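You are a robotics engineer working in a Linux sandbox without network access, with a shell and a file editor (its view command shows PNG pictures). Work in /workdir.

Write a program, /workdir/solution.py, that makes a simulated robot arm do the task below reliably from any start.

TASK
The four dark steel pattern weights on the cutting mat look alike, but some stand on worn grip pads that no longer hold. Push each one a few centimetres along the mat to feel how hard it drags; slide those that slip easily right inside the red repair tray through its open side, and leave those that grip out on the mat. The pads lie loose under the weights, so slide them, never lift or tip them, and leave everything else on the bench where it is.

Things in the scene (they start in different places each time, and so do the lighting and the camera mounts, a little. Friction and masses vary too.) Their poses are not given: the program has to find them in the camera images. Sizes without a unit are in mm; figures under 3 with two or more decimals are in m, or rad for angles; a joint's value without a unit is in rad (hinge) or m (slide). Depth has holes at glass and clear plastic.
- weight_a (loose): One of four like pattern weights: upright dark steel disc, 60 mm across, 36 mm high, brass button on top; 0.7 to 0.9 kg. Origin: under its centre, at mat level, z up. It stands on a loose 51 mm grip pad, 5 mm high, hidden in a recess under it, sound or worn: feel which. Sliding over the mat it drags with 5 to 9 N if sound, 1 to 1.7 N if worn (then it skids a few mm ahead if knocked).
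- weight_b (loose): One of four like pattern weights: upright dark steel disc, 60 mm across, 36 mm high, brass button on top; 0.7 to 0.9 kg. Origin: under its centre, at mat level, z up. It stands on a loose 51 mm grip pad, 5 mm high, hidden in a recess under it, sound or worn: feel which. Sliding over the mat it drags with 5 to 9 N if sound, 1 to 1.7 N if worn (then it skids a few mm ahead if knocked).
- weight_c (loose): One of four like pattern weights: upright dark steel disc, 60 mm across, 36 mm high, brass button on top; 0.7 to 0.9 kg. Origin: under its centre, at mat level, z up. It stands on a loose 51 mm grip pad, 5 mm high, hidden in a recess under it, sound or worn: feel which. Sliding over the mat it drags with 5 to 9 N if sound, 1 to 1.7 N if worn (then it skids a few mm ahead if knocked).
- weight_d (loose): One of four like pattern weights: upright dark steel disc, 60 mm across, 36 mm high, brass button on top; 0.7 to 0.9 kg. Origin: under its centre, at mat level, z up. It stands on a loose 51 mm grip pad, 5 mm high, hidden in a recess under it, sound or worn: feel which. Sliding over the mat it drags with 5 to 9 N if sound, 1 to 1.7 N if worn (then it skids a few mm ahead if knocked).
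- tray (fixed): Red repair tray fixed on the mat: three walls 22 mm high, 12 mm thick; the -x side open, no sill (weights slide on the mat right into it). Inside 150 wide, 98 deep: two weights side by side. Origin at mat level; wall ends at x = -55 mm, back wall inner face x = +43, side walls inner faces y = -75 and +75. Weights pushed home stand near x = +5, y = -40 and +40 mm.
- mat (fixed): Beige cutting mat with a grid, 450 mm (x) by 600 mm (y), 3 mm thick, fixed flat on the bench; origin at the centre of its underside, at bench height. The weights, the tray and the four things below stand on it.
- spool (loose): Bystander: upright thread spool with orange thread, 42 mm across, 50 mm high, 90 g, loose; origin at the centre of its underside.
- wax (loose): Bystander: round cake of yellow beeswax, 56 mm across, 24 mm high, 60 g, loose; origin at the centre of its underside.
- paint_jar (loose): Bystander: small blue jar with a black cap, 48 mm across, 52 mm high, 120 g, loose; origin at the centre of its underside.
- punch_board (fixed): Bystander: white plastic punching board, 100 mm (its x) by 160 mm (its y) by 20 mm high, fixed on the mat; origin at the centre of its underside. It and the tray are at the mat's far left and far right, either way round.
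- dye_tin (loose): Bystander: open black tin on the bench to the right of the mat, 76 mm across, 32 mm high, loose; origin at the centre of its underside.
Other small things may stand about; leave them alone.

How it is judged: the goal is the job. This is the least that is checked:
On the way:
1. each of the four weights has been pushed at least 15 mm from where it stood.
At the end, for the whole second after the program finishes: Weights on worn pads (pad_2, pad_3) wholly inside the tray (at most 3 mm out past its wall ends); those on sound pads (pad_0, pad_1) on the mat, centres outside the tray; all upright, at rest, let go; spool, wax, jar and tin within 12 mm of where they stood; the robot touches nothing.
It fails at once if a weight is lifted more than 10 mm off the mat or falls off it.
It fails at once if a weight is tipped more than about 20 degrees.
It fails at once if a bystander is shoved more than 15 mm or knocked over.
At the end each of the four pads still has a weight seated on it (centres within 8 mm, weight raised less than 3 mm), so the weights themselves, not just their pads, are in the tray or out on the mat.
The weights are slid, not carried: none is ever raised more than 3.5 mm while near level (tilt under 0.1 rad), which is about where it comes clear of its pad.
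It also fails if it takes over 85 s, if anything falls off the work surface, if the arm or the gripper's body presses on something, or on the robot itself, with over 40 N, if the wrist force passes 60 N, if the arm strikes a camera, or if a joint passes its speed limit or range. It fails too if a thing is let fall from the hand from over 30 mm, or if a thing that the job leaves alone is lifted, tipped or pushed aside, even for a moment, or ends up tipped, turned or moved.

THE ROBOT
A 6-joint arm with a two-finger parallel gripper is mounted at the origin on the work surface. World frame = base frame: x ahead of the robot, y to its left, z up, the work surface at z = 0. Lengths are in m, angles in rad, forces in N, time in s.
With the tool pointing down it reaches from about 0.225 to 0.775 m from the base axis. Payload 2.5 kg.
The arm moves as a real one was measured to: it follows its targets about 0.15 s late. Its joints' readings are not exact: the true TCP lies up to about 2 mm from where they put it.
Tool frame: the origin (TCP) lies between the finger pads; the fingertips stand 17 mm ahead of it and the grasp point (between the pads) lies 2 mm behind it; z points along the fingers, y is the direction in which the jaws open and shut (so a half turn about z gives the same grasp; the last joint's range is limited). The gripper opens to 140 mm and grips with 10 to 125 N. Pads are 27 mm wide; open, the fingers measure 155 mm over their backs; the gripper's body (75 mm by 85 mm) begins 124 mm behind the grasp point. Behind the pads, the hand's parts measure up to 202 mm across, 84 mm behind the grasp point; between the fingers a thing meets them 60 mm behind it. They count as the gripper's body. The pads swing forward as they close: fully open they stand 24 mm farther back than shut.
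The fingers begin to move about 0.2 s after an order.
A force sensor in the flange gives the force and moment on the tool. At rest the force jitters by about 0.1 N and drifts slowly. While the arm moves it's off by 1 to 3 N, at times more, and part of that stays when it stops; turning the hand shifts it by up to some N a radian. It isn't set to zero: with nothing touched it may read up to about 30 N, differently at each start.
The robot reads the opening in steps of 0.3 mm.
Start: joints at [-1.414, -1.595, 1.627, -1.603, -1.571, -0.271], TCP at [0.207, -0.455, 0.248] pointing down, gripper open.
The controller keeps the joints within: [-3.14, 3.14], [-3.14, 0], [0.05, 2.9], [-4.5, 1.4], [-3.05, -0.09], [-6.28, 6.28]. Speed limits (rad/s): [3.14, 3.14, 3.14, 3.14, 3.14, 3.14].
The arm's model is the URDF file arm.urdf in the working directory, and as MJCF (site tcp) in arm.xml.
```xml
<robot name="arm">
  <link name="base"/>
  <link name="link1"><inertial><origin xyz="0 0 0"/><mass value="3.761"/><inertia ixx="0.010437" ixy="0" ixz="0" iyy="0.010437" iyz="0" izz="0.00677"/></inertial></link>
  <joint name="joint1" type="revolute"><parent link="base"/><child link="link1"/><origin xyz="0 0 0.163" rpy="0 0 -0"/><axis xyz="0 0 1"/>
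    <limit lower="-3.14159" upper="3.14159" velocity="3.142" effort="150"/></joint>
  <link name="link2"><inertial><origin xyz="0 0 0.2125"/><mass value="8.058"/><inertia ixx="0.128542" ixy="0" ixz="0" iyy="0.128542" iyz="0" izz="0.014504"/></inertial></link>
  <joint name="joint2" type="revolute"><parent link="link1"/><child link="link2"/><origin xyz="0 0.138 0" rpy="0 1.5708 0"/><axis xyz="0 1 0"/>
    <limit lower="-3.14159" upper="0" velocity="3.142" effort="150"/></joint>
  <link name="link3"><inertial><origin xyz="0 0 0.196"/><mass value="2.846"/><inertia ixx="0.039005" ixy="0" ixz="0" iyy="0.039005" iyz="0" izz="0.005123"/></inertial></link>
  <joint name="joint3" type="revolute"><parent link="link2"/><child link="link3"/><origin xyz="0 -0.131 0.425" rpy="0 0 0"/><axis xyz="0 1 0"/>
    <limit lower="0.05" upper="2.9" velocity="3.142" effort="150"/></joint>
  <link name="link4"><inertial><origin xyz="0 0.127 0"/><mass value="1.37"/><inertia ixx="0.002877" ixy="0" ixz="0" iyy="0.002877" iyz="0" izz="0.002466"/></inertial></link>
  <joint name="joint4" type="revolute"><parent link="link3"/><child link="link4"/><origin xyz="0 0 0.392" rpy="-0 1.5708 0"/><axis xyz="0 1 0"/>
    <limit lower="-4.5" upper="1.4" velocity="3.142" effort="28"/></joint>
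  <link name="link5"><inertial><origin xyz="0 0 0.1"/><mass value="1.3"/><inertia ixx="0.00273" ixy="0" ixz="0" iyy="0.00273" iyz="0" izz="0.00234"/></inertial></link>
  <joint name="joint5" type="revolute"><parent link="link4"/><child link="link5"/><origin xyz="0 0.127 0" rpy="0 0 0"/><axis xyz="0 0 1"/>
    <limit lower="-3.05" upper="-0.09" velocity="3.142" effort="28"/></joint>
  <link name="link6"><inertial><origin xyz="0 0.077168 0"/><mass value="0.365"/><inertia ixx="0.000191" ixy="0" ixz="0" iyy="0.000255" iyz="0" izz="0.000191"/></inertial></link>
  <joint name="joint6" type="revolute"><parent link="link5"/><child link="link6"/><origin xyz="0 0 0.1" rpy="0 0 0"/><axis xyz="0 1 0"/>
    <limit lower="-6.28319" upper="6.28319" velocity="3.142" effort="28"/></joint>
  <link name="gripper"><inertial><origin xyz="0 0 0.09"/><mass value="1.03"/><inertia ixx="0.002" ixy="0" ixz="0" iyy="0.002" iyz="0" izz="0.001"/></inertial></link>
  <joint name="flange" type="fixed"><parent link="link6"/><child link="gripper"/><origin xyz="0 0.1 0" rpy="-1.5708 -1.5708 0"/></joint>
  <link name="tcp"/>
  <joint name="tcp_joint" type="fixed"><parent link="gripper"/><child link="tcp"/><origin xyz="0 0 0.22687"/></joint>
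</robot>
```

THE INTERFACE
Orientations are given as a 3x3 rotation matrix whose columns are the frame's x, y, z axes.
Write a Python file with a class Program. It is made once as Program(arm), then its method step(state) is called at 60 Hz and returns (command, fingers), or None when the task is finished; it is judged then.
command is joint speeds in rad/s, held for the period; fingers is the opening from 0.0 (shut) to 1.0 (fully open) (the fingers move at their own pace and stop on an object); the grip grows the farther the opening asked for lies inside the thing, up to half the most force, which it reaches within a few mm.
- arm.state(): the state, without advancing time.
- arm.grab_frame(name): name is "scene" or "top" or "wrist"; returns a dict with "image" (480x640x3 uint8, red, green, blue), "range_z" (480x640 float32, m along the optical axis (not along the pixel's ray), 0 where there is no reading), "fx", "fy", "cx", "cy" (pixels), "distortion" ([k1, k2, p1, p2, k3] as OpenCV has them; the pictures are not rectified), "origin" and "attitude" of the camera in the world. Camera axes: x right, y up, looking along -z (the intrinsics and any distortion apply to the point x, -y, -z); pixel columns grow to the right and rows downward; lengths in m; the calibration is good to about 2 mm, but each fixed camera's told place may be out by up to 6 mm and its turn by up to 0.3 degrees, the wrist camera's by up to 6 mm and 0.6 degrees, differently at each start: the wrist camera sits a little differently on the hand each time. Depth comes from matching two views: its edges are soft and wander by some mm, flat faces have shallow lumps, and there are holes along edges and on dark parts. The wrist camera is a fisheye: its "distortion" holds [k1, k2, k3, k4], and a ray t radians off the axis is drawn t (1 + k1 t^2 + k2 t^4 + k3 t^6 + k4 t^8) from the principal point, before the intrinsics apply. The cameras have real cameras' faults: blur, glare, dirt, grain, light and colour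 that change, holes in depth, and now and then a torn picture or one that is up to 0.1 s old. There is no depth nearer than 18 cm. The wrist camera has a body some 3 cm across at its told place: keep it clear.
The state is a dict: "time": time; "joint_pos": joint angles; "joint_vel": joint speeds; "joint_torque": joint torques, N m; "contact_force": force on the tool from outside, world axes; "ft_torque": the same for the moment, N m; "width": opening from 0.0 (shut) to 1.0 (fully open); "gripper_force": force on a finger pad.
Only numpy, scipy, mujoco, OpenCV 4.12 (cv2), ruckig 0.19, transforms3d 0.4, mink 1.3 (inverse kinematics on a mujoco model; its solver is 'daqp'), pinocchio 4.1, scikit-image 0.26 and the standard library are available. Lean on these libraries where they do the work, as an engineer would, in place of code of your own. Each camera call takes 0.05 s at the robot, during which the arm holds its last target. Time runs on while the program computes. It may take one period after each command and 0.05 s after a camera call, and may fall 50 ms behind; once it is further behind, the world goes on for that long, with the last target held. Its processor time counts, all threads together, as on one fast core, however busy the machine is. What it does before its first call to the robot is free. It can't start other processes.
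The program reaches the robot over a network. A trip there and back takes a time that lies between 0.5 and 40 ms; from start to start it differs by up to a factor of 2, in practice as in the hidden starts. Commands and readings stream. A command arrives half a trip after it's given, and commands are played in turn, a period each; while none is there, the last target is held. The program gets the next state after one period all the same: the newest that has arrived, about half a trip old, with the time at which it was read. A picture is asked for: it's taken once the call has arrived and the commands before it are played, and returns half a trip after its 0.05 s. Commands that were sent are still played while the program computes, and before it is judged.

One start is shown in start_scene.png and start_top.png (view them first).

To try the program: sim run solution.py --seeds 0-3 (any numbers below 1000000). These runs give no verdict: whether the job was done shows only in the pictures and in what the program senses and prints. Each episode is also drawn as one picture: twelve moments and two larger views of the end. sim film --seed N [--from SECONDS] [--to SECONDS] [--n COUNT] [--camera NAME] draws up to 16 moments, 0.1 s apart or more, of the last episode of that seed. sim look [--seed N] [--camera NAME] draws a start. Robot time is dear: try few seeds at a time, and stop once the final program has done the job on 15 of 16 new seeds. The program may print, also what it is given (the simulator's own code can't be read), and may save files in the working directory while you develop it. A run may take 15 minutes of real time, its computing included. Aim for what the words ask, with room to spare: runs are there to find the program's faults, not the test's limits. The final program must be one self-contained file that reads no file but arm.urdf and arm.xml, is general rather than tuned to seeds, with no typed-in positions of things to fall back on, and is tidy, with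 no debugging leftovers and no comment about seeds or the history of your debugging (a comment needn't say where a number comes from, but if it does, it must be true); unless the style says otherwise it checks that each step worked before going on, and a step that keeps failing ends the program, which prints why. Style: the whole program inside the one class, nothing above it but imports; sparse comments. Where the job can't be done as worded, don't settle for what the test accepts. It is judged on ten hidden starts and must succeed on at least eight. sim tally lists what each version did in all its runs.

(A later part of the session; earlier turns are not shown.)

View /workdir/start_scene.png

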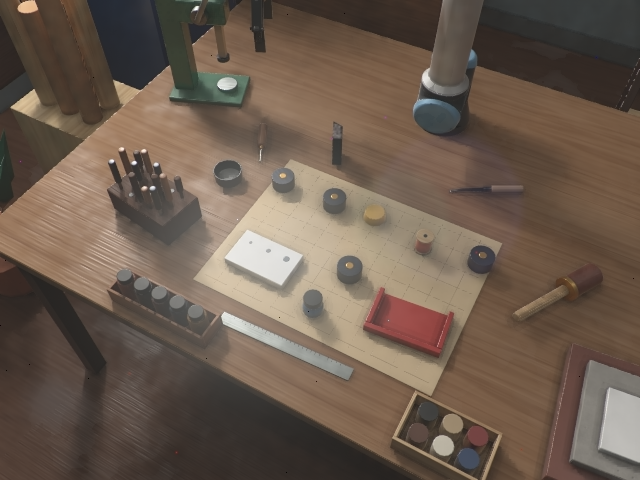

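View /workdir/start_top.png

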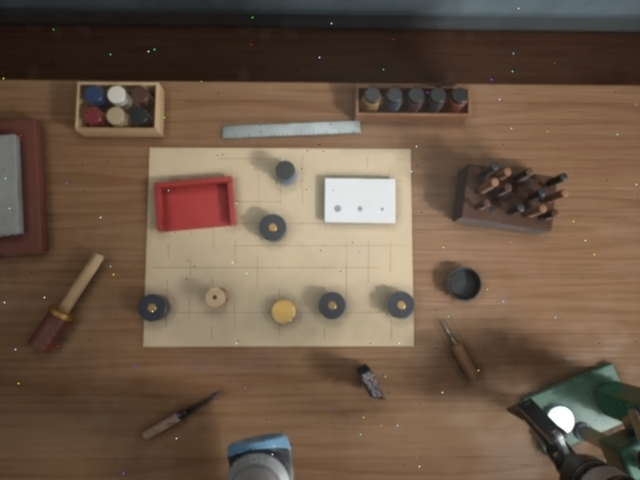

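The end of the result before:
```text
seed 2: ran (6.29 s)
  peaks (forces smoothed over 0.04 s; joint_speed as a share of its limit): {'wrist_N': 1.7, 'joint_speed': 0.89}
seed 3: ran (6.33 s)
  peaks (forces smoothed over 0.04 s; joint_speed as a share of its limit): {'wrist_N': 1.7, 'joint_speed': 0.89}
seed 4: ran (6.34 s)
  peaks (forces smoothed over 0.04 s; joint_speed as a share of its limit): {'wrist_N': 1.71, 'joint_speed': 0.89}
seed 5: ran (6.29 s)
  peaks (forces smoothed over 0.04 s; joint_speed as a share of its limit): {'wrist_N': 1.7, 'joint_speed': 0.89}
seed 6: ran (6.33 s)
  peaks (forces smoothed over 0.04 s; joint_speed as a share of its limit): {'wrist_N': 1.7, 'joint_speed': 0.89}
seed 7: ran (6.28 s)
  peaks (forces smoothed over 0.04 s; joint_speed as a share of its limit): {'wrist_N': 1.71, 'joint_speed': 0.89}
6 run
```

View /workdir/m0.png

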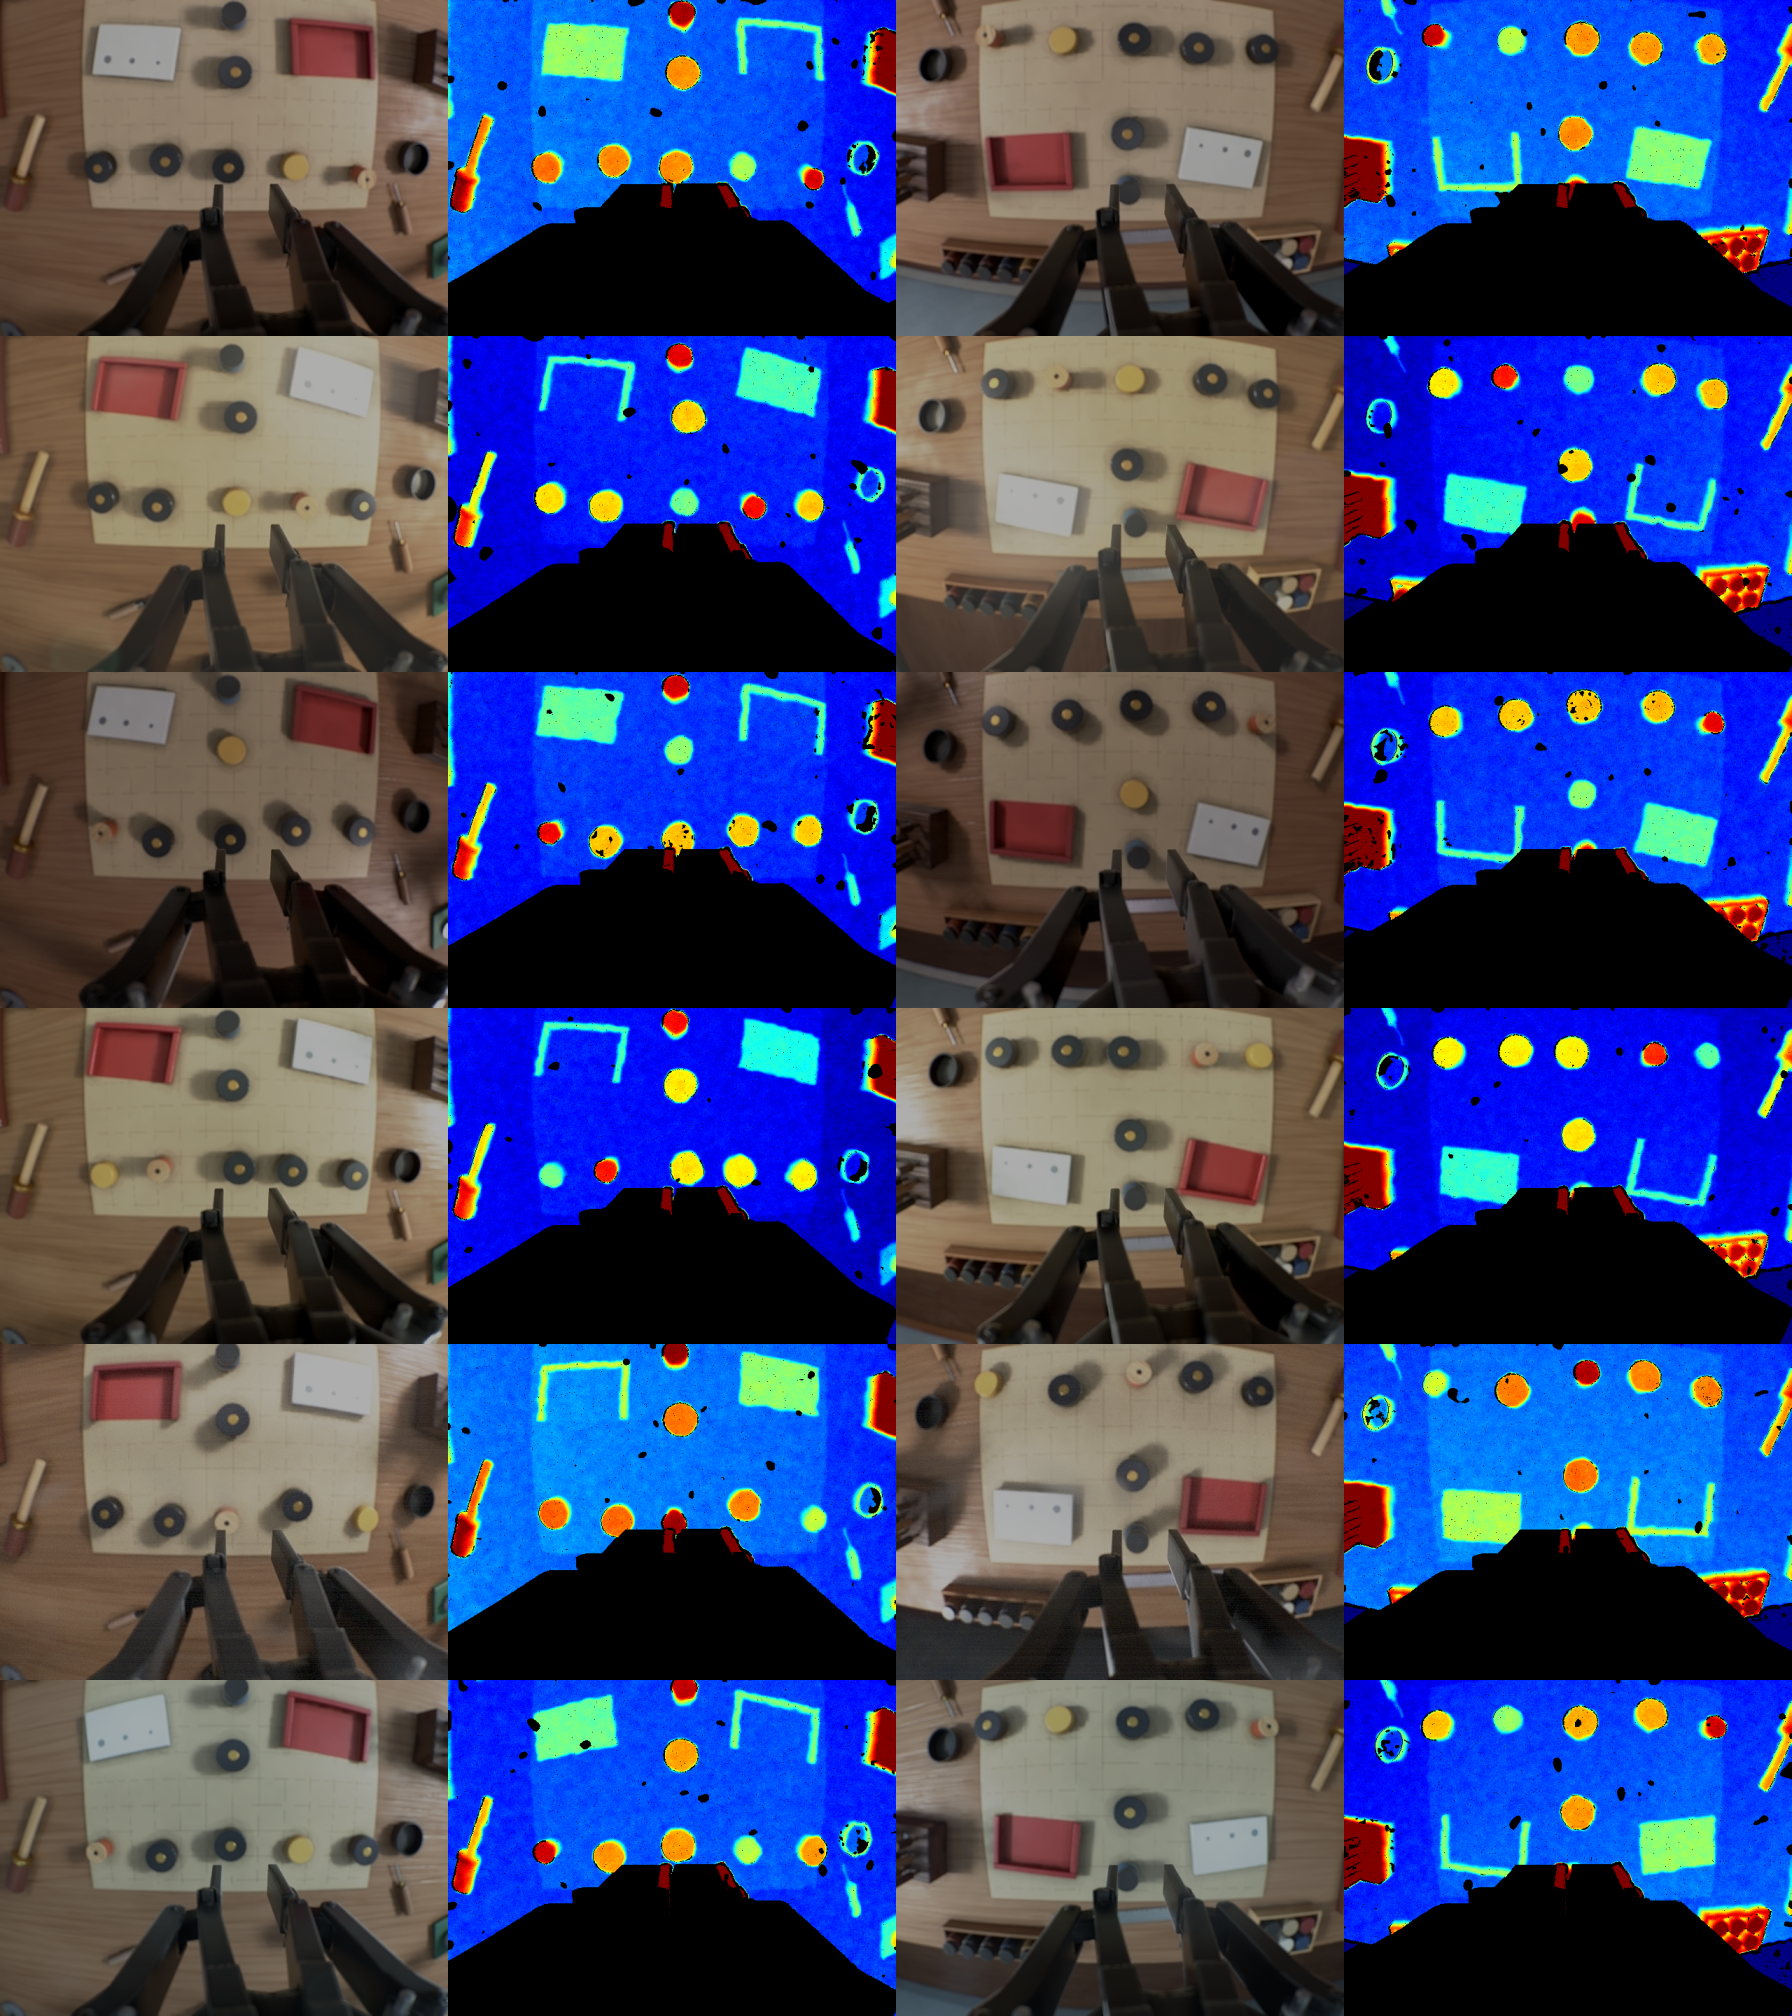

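```bash
cd /workdir; cat > solution.py <<'E'
import cv2
import mujoco
import numpy as np
from ruckig import InputParameter, Ruckig, Trajectory
from scipy import ndimage
from scipy.sparse import csgraph
from scipy.spatial.transform import Rotation


class Program:
    """Pushes each weight with the edges of two half-open fingers, which centre it like a V-block."""

    DT = 1 / 60
    MAT_Z, MAT_HALF = 0.003, np.array([0.225, 0.300])
    RADIUS, HEIGHT = 0.030, 0.036
    GAP, PAD_WIDTH = 0.036, 0.027
    SEAT = PAD_WIDTH / 2 + np.sqrt(RADIUS ** 2 - GAP ** 2 / 4)  # TCP to the centre of a seated weight
    STANDOFF = 0.008
    PUSH_Z, TRAVEL_Z, SURVEY_Z = 0.025, 0.100, 0.370
    REACH = (0.25, 0.76)
    PROBE = 0.030
    WORN_BELOW, SOUND_ABOVE = 2.7, 3.7
    MOUTH_X, SLOT_X, SLOT_Y = -0.100, 0.002, 0.036
    MIN_CLEARANCE, AMPLE_CLEARANCE = 0.004, 0.020
    CELL, MAP_CORNER, MAP_SIZE = 0.002, np.array([0.1, -0.6]), (450, 600)

    def __init__(self, arm):
        cv2.setNumThreads(1)
        self.arm = arm
        self.model = mujoco.MjModel.from_xml_path("arm.xml")
        self.data = mujoco.MjData(self.model)
        self.site = self.model.site("tcp").id
        self.fixes = {}
        self.script = self.run()

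    def step(self, state):
        self.state = state
        speeds = next(self.script, None)
        return None if speeds is None else (speeds, self.GAP / 0.140)

    # The job

    def run(self):
        self.q = np.array(self.state["joint_pos"])
        position, attitude = self.forward(self.q)
        self.pose = np.r_[position, np.arctan2(attitude[1, 0], attitude[0, 0])]
        try:
            yield from self.survey()
            worn, todo = [], list(range(4))
            while todo:
                i = min(todo, key=lambda k: self.weights[k, 1])
                todo.remove(i)
                if (yield from self.feel(i)):
                    worn.append(i)
            if len(worn) > 2:
                raise RuntimeError(f"{len(worn)} weights slip, but the tray holds only two")
            for i, side in self.delivery_order(worn):
                yield from self.deliver(i, side)
            yield from self.inspect(worn)
            print(f"Done: {len(worn)} worn weights in the tray, {4 - len(worn)} left on the mat.")
        except RuntimeError as problem:
            print(f"Stopped: {problem}.")
            yield from self.withdraw()
        yield from self.wait(0.2)

    def survey(self):
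        for _ in range(3):
            top = self.picture("top", 3)
            if self.read_bench(top):
                break
            yield from self.wait(0.3)
        else:
            raise RuntimeError("cannot find the mat, the tray and four weights")
        for _ in range(2):
            views = []
            for yaw in (-np.pi, 0.0):
                spot = self.mat - 0.075 * self.unit(yaw)
                yield from self.move([*spot, self.SURVEY_Z, yaw], 0.5, 1.2)
                yield from self.wait(0.35)
                views.append(self.picture("wrist", 3))
            if self.calibrate(views):
                return
        raise RuntimeError("the wrist camera and the top camera disagree")

    def feel(self, i):
        """Pushes weight i a few centimetres; returns whether its pad is worn."""
        origin = self.weights[i].copy()
        for _ in range(3):
            heading = self.probe_heading(i, origin)
            yield from self.get_behind(i, heading)
            before, start = self.zero, self.weights[i].copy()
            trace = yield from self.push(i, start + self.PROBE * self.unit(heading), 0.035, 16.0)
            sliding = [force for left, force in trace if 0.002 < left < 0.6 * self.PROBE]
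            drag = ((before + self.zero) / 2 - np.median(sliding, axis=0))[:2] @ self.unit(heading)
            moved = np.linalg.norm(self.weights[i] - start)
            print(f"Weight {i}: pushed {moved * 1000:.0f} mm, drag {drag:.1f} N.")
            if moved > 0.7 * self.PROBE and not self.WORN_BELOW < drag < self.SOUND_ABOVE:
                return drag <= self.WORN_BELOW
        raise RuntimeError(f"cannot tell whether weight {i} slips or grips")

    def deliver(self, i, side):
        slot = self.from_tray([self.SLOT_X, side * self.SLOT_Y])
        for _ in range(8):
            x, y = self.to_tray(self.weights[i])
            if self.in_tray(self.weights[i]) and x > -0.012:
                print(f"Weight {i}: in the tray at ({x * 1000:.0f}, {y * 1000:.0f}) mm.")
                return
            if x > self.MOUTH_X - 0.02 and x < self.SLOT_X and abs(y - side * self.SLOT_Y) < 0.008:
                goal, speed = slot, 0.07
            else:
                route = self.route(i, side, self.weights)[1]
                if route is None:
                    raise RuntimeError(f"no clear way to the tray for weight {i}")
                goal, speed = route[1], 0.13
            yield from self.get_behind(i, self.angle(goal - self.weights[i]))
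            yield from self.push(i, goal, speed, 10.0)
        raise RuntimeError(f"weight {i} does not get into the tray")

    def inspect(self, worn):
        yield from self.withdraw()
        yaw = self.pose[3]
        yield from self.move([*(self.mat - 0.09 * self.unit(yaw)), self.SURVEY_Z + 0.03, yaw], 0.5, 1.2)
        yield from self.wait(0.3)
        view = self.picture("wrist", 3)
        for i, last_seen in enumerate(self.weights):
            centre = self.find_weight(view, last_seen)
            if centre is None:
                print(f"Weight {i}: not visible in the last look.")
            elif self.in_tray(centre) != (i in worn) or self.mat_margin(centre) < 0.01:
                raise RuntimeError(f"weight {i} is not where it belongs")

    # Pushing

    def get_behind(self, i, heading):
        centre = self.weights[i]
        yaw = self.pose[3] + (heading - self.pose[3] + np.pi) % (2 * np.pi) - np.pi
        if abs(yaw) > 1.3 * np.pi:
            yaw -= np.sign(yaw) * 2 * np.pi
        distance = self.SEAT + self.STANDOFF
        behind = centre - distance * self.unit(yaw)
        if self.pose[2] < self.PUSH_Z + 0.001 and self.can_swing(i, yaw):
            yield from self.swing(centre, distance, yaw)
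        else:
            yield from self.withdraw()
            yield from self.move([*behind, self.TRAVEL_Z, yaw], 0.5, 1.2)
            yield from self.wait(0.25)
            yield from self.move([*behind, self.PUSH_Z, yaw], 0.15, 0.6, guard=12.0)
        yield from self.settle()
        yield from self.relocate(i)

    def push(self, i, goal, speed, guard):
        """Seats weight i between the fingers, slides it to goal, backs off and looks where it is."""
        ahead = self.unit(self.pose[3])
        seated = [*(self.weights[i] - (self.SEAT - 0.003) * ahead), *self.pose[2:]]
        end = np.r_[goal - self.SEAT * ahead, self.pose[2:]]
        yield from self.move(seated, 0.035, 0.3, guard=guard, end_speed=0.035)
        trace = yield from self.move(end, speed, 0.3, guard=guard, start_speed=0.035)
        yield from self.wait(0.1)
        yield from self.move(end - np.r_[self.STANDOFF * ahead, 0, 0], 0.1, 0.6)
        self.weights[i] = goal
        yield from self.settle()
        yield from self.relocate(i)
        return trace

    def relocate(self, i):
        for _ in range(4):
            centre = self.find_weight(self.picture("wrist"), self.weights[i])
            if centre is not None:
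                self.weights[i] = centre
                return
            yield from self.wait(0.1)
        raise RuntimeError(f"lost sight of weight {i}")

    def settle(self):
        """Waits for the arm to catch up and takes the force sensor's zero."""
        yield from self.wait(0.2)
        readings = []
        for _ in range(8):
            readings.append(self.state["contact_force"])
            yield np.zeros(6)
        self.zero = np.mean(readings, axis=0)

    def withdraw(self):
        if self.pose[2] < self.TRAVEL_Z - 0.001:
            yield from self.move([*self.pose[:2], self.TRAVEL_Z, self.pose[3]], 0.3, 1.2)

    # Motion

    def forward(self, q):
        self.data.qpos[:] = q
        mujoco.mj_kinematics(self.model, self.data)
        mujoco.mj_comPos(self.model, self.data)
        return self.data.site_xpos[self.site].copy(), self.data.site_xmat[self.site].reshape(3, 3).copy()

    def track(self, pose):
        """Joint speeds that take the target to pose (x, y, z, yaw; tool down) in one period."""
        c, s = self.unit(pose[3])
        wanted = np.array([[c, s, 0], [s, -c, 0], [0, 0, -1]])
        q, jacobian = self.q, np.zeros((6, 6))
        for _ in range(2):
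            position, attitude = self.forward(q)
            mujoco.mj_jacSite(self.model, self.data, jacobian[:3], jacobian[3:], self.site)
            turn = Rotation.from_matrix(wanted @ attitude.T).as_rotvec()
            q = q + np.linalg.solve(jacobian, np.r_[pose[:3] - position, turn])
        speeds = (q - self.q) / self.DT
        if np.abs(speeds).max() > 2.9:
            raise RuntimeError("a move would need too high a joint speed")
        self.q, self.pose = q, pose
        return speeds

    def profile(self, speed, acceleration, start_speed=0.0, end_speed=0.0):
        """Jerk-limited progress from 0 to 1, one value per period."""
        request, trajectory = InputParameter(1), Trajectory(1)
        request.current_position, request.target_position = [0.0], [1.0]
        request.current_velocity, request.target_velocity = [min(start_speed, speed)], [min(end_speed, speed)]
        request.max_velocity, request.max_acceleration, request.max_jerk = [speed], [acceleration], [12 * acceleration]
        Ruckig(1).calculate(request, trajectory)
        count = int(np.ceil(trajectory.duration / self.DT))
        return [trajectory.at_time(t)[0][0] for t in np.linspace(0, trajectory.duration, count + 1)[1:]]

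    def move(self, goal, speed, acceleration, guard=None, start_speed=0.0, end_speed=0.0):
        """Straight move; returns (distance left, force) pairs. Backs off and stops if the force passes guard."""
        start = self.pose
        span = np.asarray(goal) - start
        length, turn = max(np.linalg.norm(span[:3]), 1e-4), max(abs(span[3]), 1e-4)
        sweep = abs(self.angle(goal) - self.angle(start))
        progress = self.profile(min(speed / length, 2.2 / (turn + sweep)), min(acceleration / length, 7.0 / turn),
                                start_speed / length, end_speed / length)
        if guard and span[2] < -0.01:
            self.zero = np.array(self.state["contact_force"])
        trace = []
        for u in progress:
            yield self.track(start + u * span)
            force = np.array(self.state["contact_force"])
            trace.append((np.linalg.norm(goal[:3] - self.forward(self.state["joint_pos"])[0]), force))
            if guard and all(np.linalg.norm(f - self.zero) > guard for _, f in trace[-3:]) and len(trace) > 2:
                yield from self.move(start + max(u - 0.03 / length, 0) * span, 0.2, 2.0)
                raise RuntimeError("the fingers met more resistance than a weight gives")
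        return trace

    def swing(self, centre, distance, yaw):
        """Carries the fingers round a weight without lifting them."""
        start = self.pose
        offset = centre - distance * self.unit(start[3]) - start[:2]
        turn = max(abs(yaw - start[3]), 0.05)
        for u in self.profile(1.8 / turn, 6.0 / turn):
            now = start[3] + u * (yaw - start[3])
            yield self.track(np.r_[centre - distance * self.unit(now) - (1 - u) * offset, start[2], now])

    def wait(self, seconds):
        for _ in range(round(seconds / self.DT)):
            yield np.zeros(6)

    # Planning

    def clearance(self, points, others, tall=False):
        """Distance from points to the nearest bystander, wall or other weight."""
        cells = np.rint((points - self.MAP_CORNER - self.map_shift) / self.CELL).astype(int)
        cells = np.clip(cells, 0, np.array(self.MAP_SIZE) - 1)
        distance = (self.tall_map if tall else self.low_map)[cells[..., 1], cells[..., 0]]
        for centre in others:
            distance = np.minimum(distance, np.linalg.norm(points - centre, axis=-1) - self.RADIUS)
        return distance

    def hand_clearance(self, tcp, ahead, others):
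        """Each finger is taken as a circle, and so is each wide knuckle higher up."""
        left = ahead[..., ::-1] * [-1, 1]
        reach = np.linalg.norm(tcp, axis=-1)
        room = np.where((reach > self.REACH[0]) & (reach < self.REACH[1]), 1.0, -1.0)
        for side in (-1, 1):
            room = np.minimum(room, self.clearance(tcp + side * 0.022 * left, others) - 0.015)
            room = np.minimum(room, self.clearance(tcp + side * 0.050 * left, [], tall=True) - 0.045)
        return room

    def stroke_clearance(self, starts, ends, others, samples):
        """Least room for the weight and the hand over straight pushes."""
        span = (ends - starts)[:, None]
        ahead = span / np.maximum(np.linalg.norm(span, axis=-1, keepdims=True), 1e-9)
        along = np.linspace(0, 1, samples)[:, None]
        weight = self.clearance(starts[:, None] + along[1:] * span, others) - self.RADIUS
        tcp = starts[:, None] + along * span - (self.SEAT + self.STANDOFF * (along == 0)) * ahead
        return np.minimum(weight.min(axis=1), self.hand_clearance(tcp, ahead, others).min(axis=1))

    def can_swing(self, i, yaw):
        if np.linalg.norm(self.pose[:2] + (self.SEAT + self.STANDOFF) * self.unit(self.pose[3]) - self.weights[i]) > 0.012:
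            return False
        ahead = self.unit(np.linspace(self.pose[3], yaw, 20))
        tcp = self.weights[i] - (self.SEAT + self.STANDOFF) * ahead
        room = self.hand_clearance(tcp, ahead, np.delete(self.weights, i, axis=0))
        return room.min() > min(0.008, room[0] - 0.001, room[-1] - 0.001)

    def crowding(self, room):
        return np.clip(1 - room / self.AMPLE_CLEARANCE, 0, None) ** 2

    def probe_heading(self, i, origin):
        """A free direction that takes the weight away from the mat's edge and from the way to the tray."""
        headings = np.radians(np.arange(-180, 180, 5))
        start = self.weights[i]
        ends = start + self.PROBE * self.unit(headings)
        others = np.delete(self.weights, i, axis=0)
        room = self.stroke_clearance(np.tile(start, (len(ends), 1)), ends, others, 5)
        margin = self.mat_margin(ends)
        usable = (room > self.MIN_CLEARANCE) & (margin > min(0.035, self.mat_margin(start) + 0.012))
        usable &= np.linalg.norm(ends - origin, axis=1) > 0.8 * self.PROBE
        if not usable.any():
            raise RuntimeError(f"no room to push weight {i}")
        cost = 10 * self.crowding(room) + self.crowding((self.clearance(ends, others) - self.RADIUS) / 2)
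        cost += 4 * self.crowding((np.abs(ends[:, 0] - self.lane) - 2 * self.RADIUS) / 1.5)
        cost += 0.1 * np.abs(headings - self.pose[3]) + 2 * self.crowding(margin - 0.025)
        return headings[np.argmin(np.where(usable, cost, np.inf))]

    def route(self, i, side, weights):
        """Cheapest chain of straight pushes to the mouth of the tray: (cost, corners or None)."""
        others = np.delete(weights, i, axis=0)
        mouths = [self.from_tray([self.MOUTH_X - back, side * self.SLOT_Y]) for back in (0.0, 0.015)]
        grid = self.mat + np.mgrid[-0.175:0.08:0.025, -0.25:0.26:0.025].reshape(2, -1).T
        grid = grid[self.clearance(grid, others) > self.RADIUS + 0.010]
        nodes = np.vstack([weights[i], mouths, grid])
        a, b = np.nonzero(np.linalg.norm(nodes[:, None] - nodes, axis=-1) > 0.03)
        keep = (a == 0) | (b < 3) | (np.abs(nodes[a, 0] - self.lane) < 0.04) & (np.abs(nodes[b, 0] - self.lane) < 0.04)
        a, b = a[keep], b[keep]
        room = self.stroke_clearance(nodes[a], nodes[b], others, 32)
        cost = 3.0 + np.linalg.norm(nodes[a] - nodes[b], axis=1) / 0.13 + 20 * self.crowding(room)
        graph = np.zeros((len(nodes), len(nodes)))
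        graph[a, b] = np.where(room > self.MIN_CLEARANCE, cost, 0)
        total, previous = csgraph.dijkstra(graph, indices=0, return_predecessors=True)
        node = 1 + np.argmin(total[1:3])
        if np.isinf(total[node]):
            return np.inf, None
        chain = [node]
        while chain[0] != 0:
            chain.insert(0, previous[chain[0]])
        return total[node], nodes[chain]

    def delivery_order(self, worn):
        """Which weight goes first, and to which side of the tray."""
        plans = []
        for order in (worn, worn[::-1]):
            for sides in ((1, -1), (-1, 1)):
                weights, total = self.weights.copy(), 0.0
                for i, side in zip(order, sides):
                    total += self.route(i, side, weights)[0]
                    weights[i] = self.from_tray([self.SLOT_X, side * self.SLOT_Y])
                plans.append((total, list(zip(order, sides))))
        return min(plans)[1]

    def find_lane(self):
        """The x at which the way across the mat is widest."""
        xs = np.arange(self.mat[0] - 0.15, self.tray[0] + self.MOUTH_X, 0.003)
        ys = self.mat[1] + np.arange(-0.26, 0.26, 0.01)
        points = np.stack(np.meshgrid(xs, ys, indexing="ij"), axis=-1)
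        return xs[np.argmax(self.clearance(points, self.weights).min(axis=1))]

    # Perception

    def picture(self, name, count=1):
        """Median of count frames, with the camera's pose (OpenCV axes) corrected as far as it is known."""
        frames = [self.arm.grab_frame(name) for _ in range(count)]
        last = frames[-1]
        depths = np.sort([f["range_z"] for f in frames], axis=0)
        view = {
            "image": np.sort([f["image"] for f in frames], axis=0)[count // 2],
            "depth": np.where(depths[count // 2] > 0, depths[count // 2], depths[-1]),
            "K": np.array([[last["fx"], 0, last["cx"]], [0, last["fy"], last["cy"]], [0, 0, 1]]),
            "distortion": np.array(last["distortion"], float),
            "lens": cv2.fisheye if name == "wrist" else cv2,
            "told": (np.array(last["attitude"]) * [1, -1, -1], np.array(last["origin"])),
        }
        self.apply_fix(view, *self.fixes.get(name, (np.eye(3), np.zeros(3))))
        return view

    def apply_fix(self, view, turn, shift):
        attitude, origin = view["told"]
        view["R"], view["origin"] = attitude @ turn, origin + attitude @ shift

    def cloud(self, view, stride):
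        rows, columns = np.mgrid[0:480:stride, 0:640:stride]
        depth = view["depth"][rows, columns]
        pixels = np.stack([columns, rows], axis=-1)[depth > 0].astype(float)
        rays = view["lens"].undistortPoints(pixels[:, None], view["K"], view["distortion"])[:, 0]
        return (np.c_[rays, np.ones(len(rays))] * depth[depth > 0, None]) @ view["R"].T + view["origin"]

    def overhead(self, view, z, corner, size, cell):
        """The picture laid on the level plane at height z: columns along x, rows along y."""
        to_ray = view["R"].T @ np.c_[[cell, 0, 0], [0, cell, 0], np.r_[corner, z] - view["origin"]]
        maps = view["lens"].initUndistortRectifyMap(view["K"], view["distortion"], np.linalg.inv(to_ray),
                                                    np.eye(3), size, cv2.CV_32FC1)
        return cv2.remap(view["image"], *maps, cv2.INTER_LINEAR, borderMode=cv2.BORDER_REPLICATE).astype(np.float32) + 4

    def level(self, view):
        """Tilts and shifts the camera so that the mat is level and at its height."""
        points = self.cloud(view, 4)
        points = points[(self.mat_margin(points[:, :2]) > 0.015) & (np.abs(points[:, 2]) < 0.03)]
        if len(points) < 200:
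            raise RuntimeError("too little depth on the mat")
        basis = np.c_[points[:, :2] - view["origin"][:2], np.ones(len(points))]
        plane = np.array([0, 0, np.median(points[:, 2])])
        for band in (0.010, 0.005, 0.003, 0.003):
            near = np.abs(basis @ plane - points[:, 2]) < band
            plane = np.linalg.lstsq(basis[near], points[near, 2], rcond=None)[0]
        view["R"] = Rotation.from_rotvec([-plane[1], plane[0], 0]).as_matrix() @ view["R"]
        view["origin"] = view["origin"] + [0, 0, self.MAT_Z - plane[2]]

    def find_mat(self, view):
        """Matches the mat's outline to where the picture turns from wood to beige."""
        colour = cv2.medianBlur(self.overhead(view, self.MAT_Z, self.MAP_CORNER, self.MAP_SIZE, self.CELL), 5)
        beige = np.log(colour[..., 1])
        width, height = np.rint(2 * self.MAT_HALF / self.CELL).astype(int)
        outline = np.full((height + 8, width + 8), -1, np.float32)
        outline[4:-4, 4:-4] = 1
        outline[8:-8, 8:-8] = 0
        outline[outline > 0] *= (outline < 0).sum() / (outline > 0).sum()
        corner = cv2.minMaxLoc(cv2.matchTemplate(beige, outline, cv2.TM_CCORR))[3]
        return self.MAP_CORNER + (np.array(corner) + (np.array(outline.shape[::-1]) - 1) / 2) * self.CELL

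    def find_tray(self, view):
        """Centre and yaw of the red rectangle on the mat, or None."""
        cell, corner = 0.001, self.mat - self.MAT_HALF - 0.01
        colour = cv2.medianBlur(self.overhead(view, self.MAT_Z + 0.011, corner, (470, 620), cell), 5)
        redness = np.log(colour[..., 0] / colour[..., 1])
        ground, red = np.percentile(redness[20:-20, 20:-20], [50, 97.5])
        mask = (redness > ground + 0.4 * (red - ground)).astype(np.uint8)
        mask = cv2.morphologyEx(mask, cv2.MORPH_OPEN, np.ones((21, 21), np.uint8), borderValue=0)
        for contour in cv2.findContours(mask, cv2.RETR_EXTERNAL, cv2.CHAIN_APPROX_NONE)[0]:
            centre, size, degrees = cv2.minAreaRect(contour)
            if np.abs(np.sort(size) * cell - [0.113, 0.178]).max() < 0.014:
                return np.r_[corner + np.array(centre) * cell, np.radians((degrees + 45) % 90 - 45)]
        return None

    def find_weight(self, view, guess):
        """Fits a dark cylinder's outline (top rim on the far side, bottom rim on the near side), or None."""
        cell, half, search = 0.0005, 68, 40
        offsets = np.stack(np.meshgrid(*[np.arange(-half, half + 1) * cell] * 2), axis=-1)
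        radius = np.linalg.norm(offsets, axis=-1)
        ring = np.sign(radius - self.RADIUS) * (np.abs(radius - self.RADIUS) < 0.0035) / np.maximum(radius, cell)
        near_side = offsets @ (view["origin"][:2] - guess) > self.RADIUS * radius
        size = 2 * (half + search) + 1
        score = 0
        for z, part in ((self.MAT_Z + self.HEIGHT, ~near_side), (self.MAT_Z + 0.0015, near_side)):
            red = self.overhead(view, z, guess - (half + search) * cell, (size, size), cell)[..., 0]
            low, high = np.percentile(red, [10, 75])
            bright = np.clip((red - low) / max(high - low, 10), 0, 1).astype(np.float32)
            score = score + cv2.matchTemplate(bright, (ring * part / ring[ring > 0].sum()).astype(np.float32), cv2.TM_CCORR)
        _, best, _, peak = cv2.minMaxLoc(score)
        self.last_score = best
        if best < 0.15 or np.abs(np.array(peak) - search).max() >= search:
            return None
        return guess + (np.array(peak) - search) * cell

    def read_bench(self, view):
        """Finds the mat, the tray, the weights and all that is in the way in the top view."""
        self.mat = self.find_mat(view)
        self.level(view)
        self.mat = self.find_mat(view)
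        self.tray = self.find_tray(view)
        points = self.cloud(view, 1)
        cells = np.rint((points[:, :2] - self.MAP_CORNER) / self.CELL).astype(int)
        inside = ((cells >= 0) & (cells < self.MAP_SIZE)).all(axis=1) & (points[:, 2] < 0.2)
        height = np.full(self.MAP_SIZE[::-1], -1.0, np.float32)
        np.maximum.at(height, (cells[inside, 1], cells[inside, 0]), points[inside, 2])
        nearest = ndimage.distance_transform_edt(height < -0.5, return_distances=False, return_indices=True)
        height = cv2.medianBlur(height[tuple(nearest)], 3)
        grid = self.MAP_CORNER + np.stack(np.meshgrid(*map(np.arange, self.MAP_SIZE)), axis=-1) * self.CELL
        green = self.overhead(view, 0.02, self.MAP_CORNER, self.MAP_SIZE, self.CELL)[..., 1].clip(0, 255).astype(np.uint8)
        dark = cv2.medianBlur(green, 5) < 0.5 * cv2.medianBlur(green, 81)

        labels, count = ndimage.label((height > self.MAT_Z + 0.018) & (self.mat_margin(grid) > -0.03))
        weights = []
        for label in range(1, count + 1):
            blob = labels == label
            across = 2 * self.CELL * np.sqrt(blob.sum() / np.pi)
            if 0.048 < across < 0.075 and abs(np.percentile(height[blob], 70) - self.MAT_Z - self.HEIGHT) < 0.006:
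                centre = self.find_weight(view, grid[blob].mean(axis=0))
                if centre is not None and self.mat_margin(centre) > 0:
                    weights.append(centre)
        if self.tray is None or len(weights) != 4:
            return False
        self.weights = np.array(weights)

        # Thin dark things such as the tin hardly show in depth.
        solid = (height > self.MAT_Z + 0.009) | dark & (self.mat_margin(grid) < 0)
        for centre in weights:
            solid &= np.linalg.norm(grid - centre, axis=-1) > self.RADIUS + 0.016
        solid = ndimage.binary_opening(solid, np.ones((2, 2)))
        self.low_map = ndimage.distance_transform_edt(~solid) * self.CELL
        self.tall_map = ndimage.distance_transform_edt(height < 0.068) * self.CELL
        self.map_shift = np.zeros(2)
        return True

    def calibrate(self, views):
        """The wrist camera's mounting error turns with the hand and the top camera's does not: solve for both."""
        rows, errors = [], []
        for view, sign in zip(views, (-1, 1)):
            self.level(view)
            seen = [(self.find_weight(view, centre), centre) for centre in self.weights]
            seen = [(found, centre) for found, centre in seen if found is not None]
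            if len(seen) < 3:
                return False
            for found, centre in seen:
                x, y = found - view["origin"][:2]
                rows += [[1, 0, -sign, 0, y], [0, 1, 0, -sign, -x]]
                errors += list(found - centre)
        rows, errors = np.array(rows), np.array(errors)
        good = np.ones(len(errors), bool)
        while True:
            fit = np.linalg.lstsq(rows[good], errors[good], rcond=None)[0]
            residual = np.abs(rows @ fit - errors) * good
            if residual.max() < 0.003:
                break
            good[np.argmax(residual)] = False
            if (~good).sum() > 4:
                return False
        self.dbg = (fit, rows @ fit - errors)
        attitude, origin = views[1]["told"]
        turn = Rotation.from_rotvec([0, 0, fit[4]]).as_matrix()
        self.fixes["wrist"] = (attitude.T @ turn @ views[1]["R"], attitude.T @ (views[1]["origin"] + [*fit[2:4], 0] - origin))
        self.map_shift = fit[:2]
        self.mat, self.weights = self.mat + fit[:2], self.weights + fit[:2]
        trays = [self.tray + [*fit[:2], 0]]
        for view in views:
            self.apply_fix(view, *self.fixes["wrist"])
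            trays.append(self.find_tray(view))
        self.trays = trays
        self.tray = np.median([tray for tray in trays if tray is not None], axis=0)
        self.lane = self.find_lane()
        return True

    # Geometry

    @staticmethod
    def unit(angle):
        return np.stack([np.cos(angle), np.sin(angle)], axis=-1)

    @staticmethod
    def angle(vector):
        return np.arctan2(vector[1], vector[0])

    def mat_margin(self, points):
        return (self.MAT_HALF - np.abs(points - self.mat)).min(axis=-1)

    def tray_axes(self):
        return self.unit(self.tray[2] + np.array([0, np.pi / 2]))

    def from_tray(self, point):
        return self.tray[:2] + point @ self.tray_axes()

    def to_tray(self, point):
        return self.tray_axes() @ (point - self.tray[:2])

    def in_tray(self, centre):
        x, y = self.to_tray(centre)
        return -0.055 + self.RADIUS < x < 0.043 and abs(y) < 0.075
E
cat > dev/off.py <<'E'
import sys,pickle,glob,time,cv2,numpy as np
sys.path.insert(0,'.')
from solution import Program
np.set_printoptions(precision=1,suppress=True,linewidth=200)
class A:
    def __init__(s,fr): s.fr=fr; s.i=0
    def grab_frame(s,n): f=s.fr[s.seq.pop(0)]; assert f['name']==n; return f
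ims=[]
for fn in sorted(glob.glob('data/cap_*')):
    fr,log=pickle.load(open(fn,'rb')); a=A(fr); p=Program(a); a.seq=[0,1,2,5,6,6,3,4,4]
    t=time.process_time(); top=p.picture('top',3); ok=p.read_bench(top); print(ok,'t',time.process_time()-t,p.mat*1e3,p.tray)
    if not ok: continue
    t=time.process_time(); v=[p.picture('wrist',3) for _ in range(2)]; ok=p.calibrate(v); print(ok,'t',time.process_time()-t,p.dbg[0]*1e3,p.dbg[1]*1e3,'lane',p.lane, p.mat*1e3)
    print([None if x is None else x*1e3 for x in p.trays])
    for vv in v+[top]:
        sc=[]
        for w in p.weights: p.find_weight(vv,w); sc.append(round(p.last_score,2))
        print(sc,end='')
    print()
    im=p.overhead(top,0.02,p.MAP_CORNER,p.MAP_SIZE,p.CELL)[...,::-1].clip(0,255).astype('u1').copy()
    im[(p.low_map>0)&(p.low_map<0.0025)]=(0,255,0); im[(p.tall_map>0)&(p.tall_map<0.0025)]=(255,0,255)
    px=lambda x: tuple(int(round(c)) for c in (x-p.MAP_CORNER-p.map_shift)/p.CELL)
    cv2.rectangle(im,px(p.mat-p.MAT_HALF),px(p.mat+p.MAT_HALF),(255,0,0))
    cv2.polylines(im,[np.array([px(p.from_tray(np.array(c))) for c in [(-.055,-.075),(.043,-.075),(.043,.075),(-.055,.075)]])],False,(255,255,0))
    p.pose=np.array([.5,0,.1,0])
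    for i in np.argsort(p.weights[:,1]):
        h=p.probe_heading(i,p.weights[i].copy()); p.pose[3]=h; e=p.weights[i]+p.PROBE*p.unit(h)
        cv2.arrowedLine(im,px(p.weights[i]),px(e),(0,0,255),2); cv2.circle(im,px(e),15,(0,0,255)); p.weights[i]=e
    for i in range(4):
        t=time.process_time(); c,r=p.route(i,1 if i%2 else -1,p.weights); print('route',round(c,1),round(time.process_time()-t,3),end='; ')
        if r is not None: cv2.polylines(im,[np.array([px(x) for x in r])],False,(255,255,255))
    print('\n')
    ims.append(cv2.resize(im[70:530,50:400].transpose(1,0,2)[::-1,::-1],None,fx=1.7,fy=1.7))
while len(ims)%2: ims.append(ims[0]*0)
cv2.imwrite('m0.png',np.vstack([np.hstack(ims[i:i+2]) for i in range(0,len(ims),2)]))
E
python dev/off.py
```

View /workdir/m0.png

```text
True t 0.567220836 [582.   1.] [ 0.7 -0.2  0. ]
True t 0.15745025099999999 [-2.5 -2.4  0.   1.1  5.1] [ 1.1 -0.1 -0.8 -0.3 -0.2  0.2 -0.   0.2  1.4 -0.3 -1.1 -0.4 -0.5  0.   0.2  0.6] lane 0.5435038494618603 [579.5  -1.4]
[array([ 682.7, -195.6,   31.9]), array([ 685.9, -193.4,   33.3]), array([ 682.1, -195.9,   35.1])]
[0.36, 0.33, 0.32, 0.3][0.38, 0.35, 0.33, 0.33][0.34, 0.35, 0.31, 0.31]
route 8.6 0.087; route 7.1 0.078; route 9.3 0.085; route 9.8 0.077; 

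True t 0.5773865319999998 [582.  -1.] [ 0.7  0.2 -0.2]
True t 0.14937980600000023 [-2.6 -0.3  5.1  1.1  9.1] [-0.1 -0.2  0.1  0.3 -0.   0.8  0.  -0.9 -0.1 -0.1  0.1  0.4 -0.   0.4  0.  -0.7] lane 0.5374317231886245 [579.4  -1.3]
[array([ 675.5,  185.1, -157.8]), array([ 679.4,  189.4, -153.2]), array([ 675.8,  185.9, -155.6])]
[0.29, 0.37, 0.35, 0.28][0.29, 0.4, 0.35, 0.3][0.29, 0.3, 0.29, 0.26]
route 11.6 0.045; route 11.1 0.041; route 4.0 0.042; route 4.1 0.039; 

True t 0.5858086949999999 [580.  -1.] [ 0.7 -0.2 -0.1]
True t 0.15828785199999995 [ 0.3  1.3 -3.6  1.8  4.1] [ 0.2 -0.9 -0.2 -0.4 -0.3  0.6  0.3  0.7  0.3 -1.  -0.1 -0.5 -0.1  0.5 -0.1  1.1] lane 0.5352789208016331 [580.3   0.3]
[array([ 681. , -195.1,  -83.1]), array([ 684. , -194.5,  -90.7]), array([ 680. , -197.7,  -84.9])]
[0.27, 0.32, 0.33, 0.34][0.24, 0.32, 0.29, 0.35][0.34, 0.34, 0.36, 0.31]
route 3.9 0.043; route 4.1 0.042; route 8.5 0.038; route 10.7 0.038; 

True t 0.57374876 [578.  -3.] [ 0.7  0.2 -0.2]
True t 0.15508881000000052 [ 2.2  1.4 -0.9  0.2 -8.4] [-0.3 -0.9  0.  -0.3 -0.3  0.7  0.6  0.5 -0.2 -0.9 -0.3 -0.3 -0.2  0.7  0.7  0.5] lane 0.5381677008907308 [580.2  -1.6]
[array([ 690.4,  191.3, -170.7]), array([ 694.4,  194.6, -171.5]), array([ 690.4,  191.1, -170.2])]
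[0.34, 0.36, 0.28, 0.38][0.36, 0.38, 0.3, 0.39][0.3, 0.34, 0.29, 0.3]
route 9.7 0.048; route 9.2 0.041; route 7.8 0.042; route 7.9 0.04; 

True t 0.6350684830000004 [578.   3.] [ 0.7  0.2 -0. ]
True t 0.15350725799999942 [ 2.6 -4.5  0.8  2.5  4.2] [-0.5 -1.   0.5 -0.2 -0.   0.1  0.   1.1 -0.2 -1.   0.8  0.4 -0.3  0.1 -0.2  0.6] lane 0.5416174972514941 [580.6  -1.5]
[array([679.9, 187. , -48.3]), array([684.4, 190.8, -45.9]), array([680.1, 187.2, -43.9])]
[0.34, 0.33, 0.36, 0.33][0.35, 0.41, 0.34, 0.35][0.32, 0.3, 0.32, 0.32]
route 7.2 0.072; route 8.1 0.073; route 7.2 0.071; route 3.9 0.071; 

True t 0.585474059 [574.  -1.] [ 0.7 -0.2 -0.1]
True t 0.15239586700000007 [ 6.   1.  -0.1 -2.  -0.6] [ 0.  -0.5  0.4  0.1 -0.1  0.5 -0.2 -0.  -0.2 -0.5  0.6  0.1 -0.4  0.5  0.  -0. ] lane 0.5379821792139424 [580.   0.]
[array([ 686.4, -182.2, -108.8]), array([ 689.9, -182. , -110.7]), array([ 685.9, -184.6, -107.7])]
[0.27, 0.36, 0.33, 0.32][0.28, 0.39, 0.34, 0.34][0.3, 0.33, 0.33, 0.3]
route 7.3 0.044; route 6.3 0.044; route 6.5 0.051; route 10.0 0.044;
```

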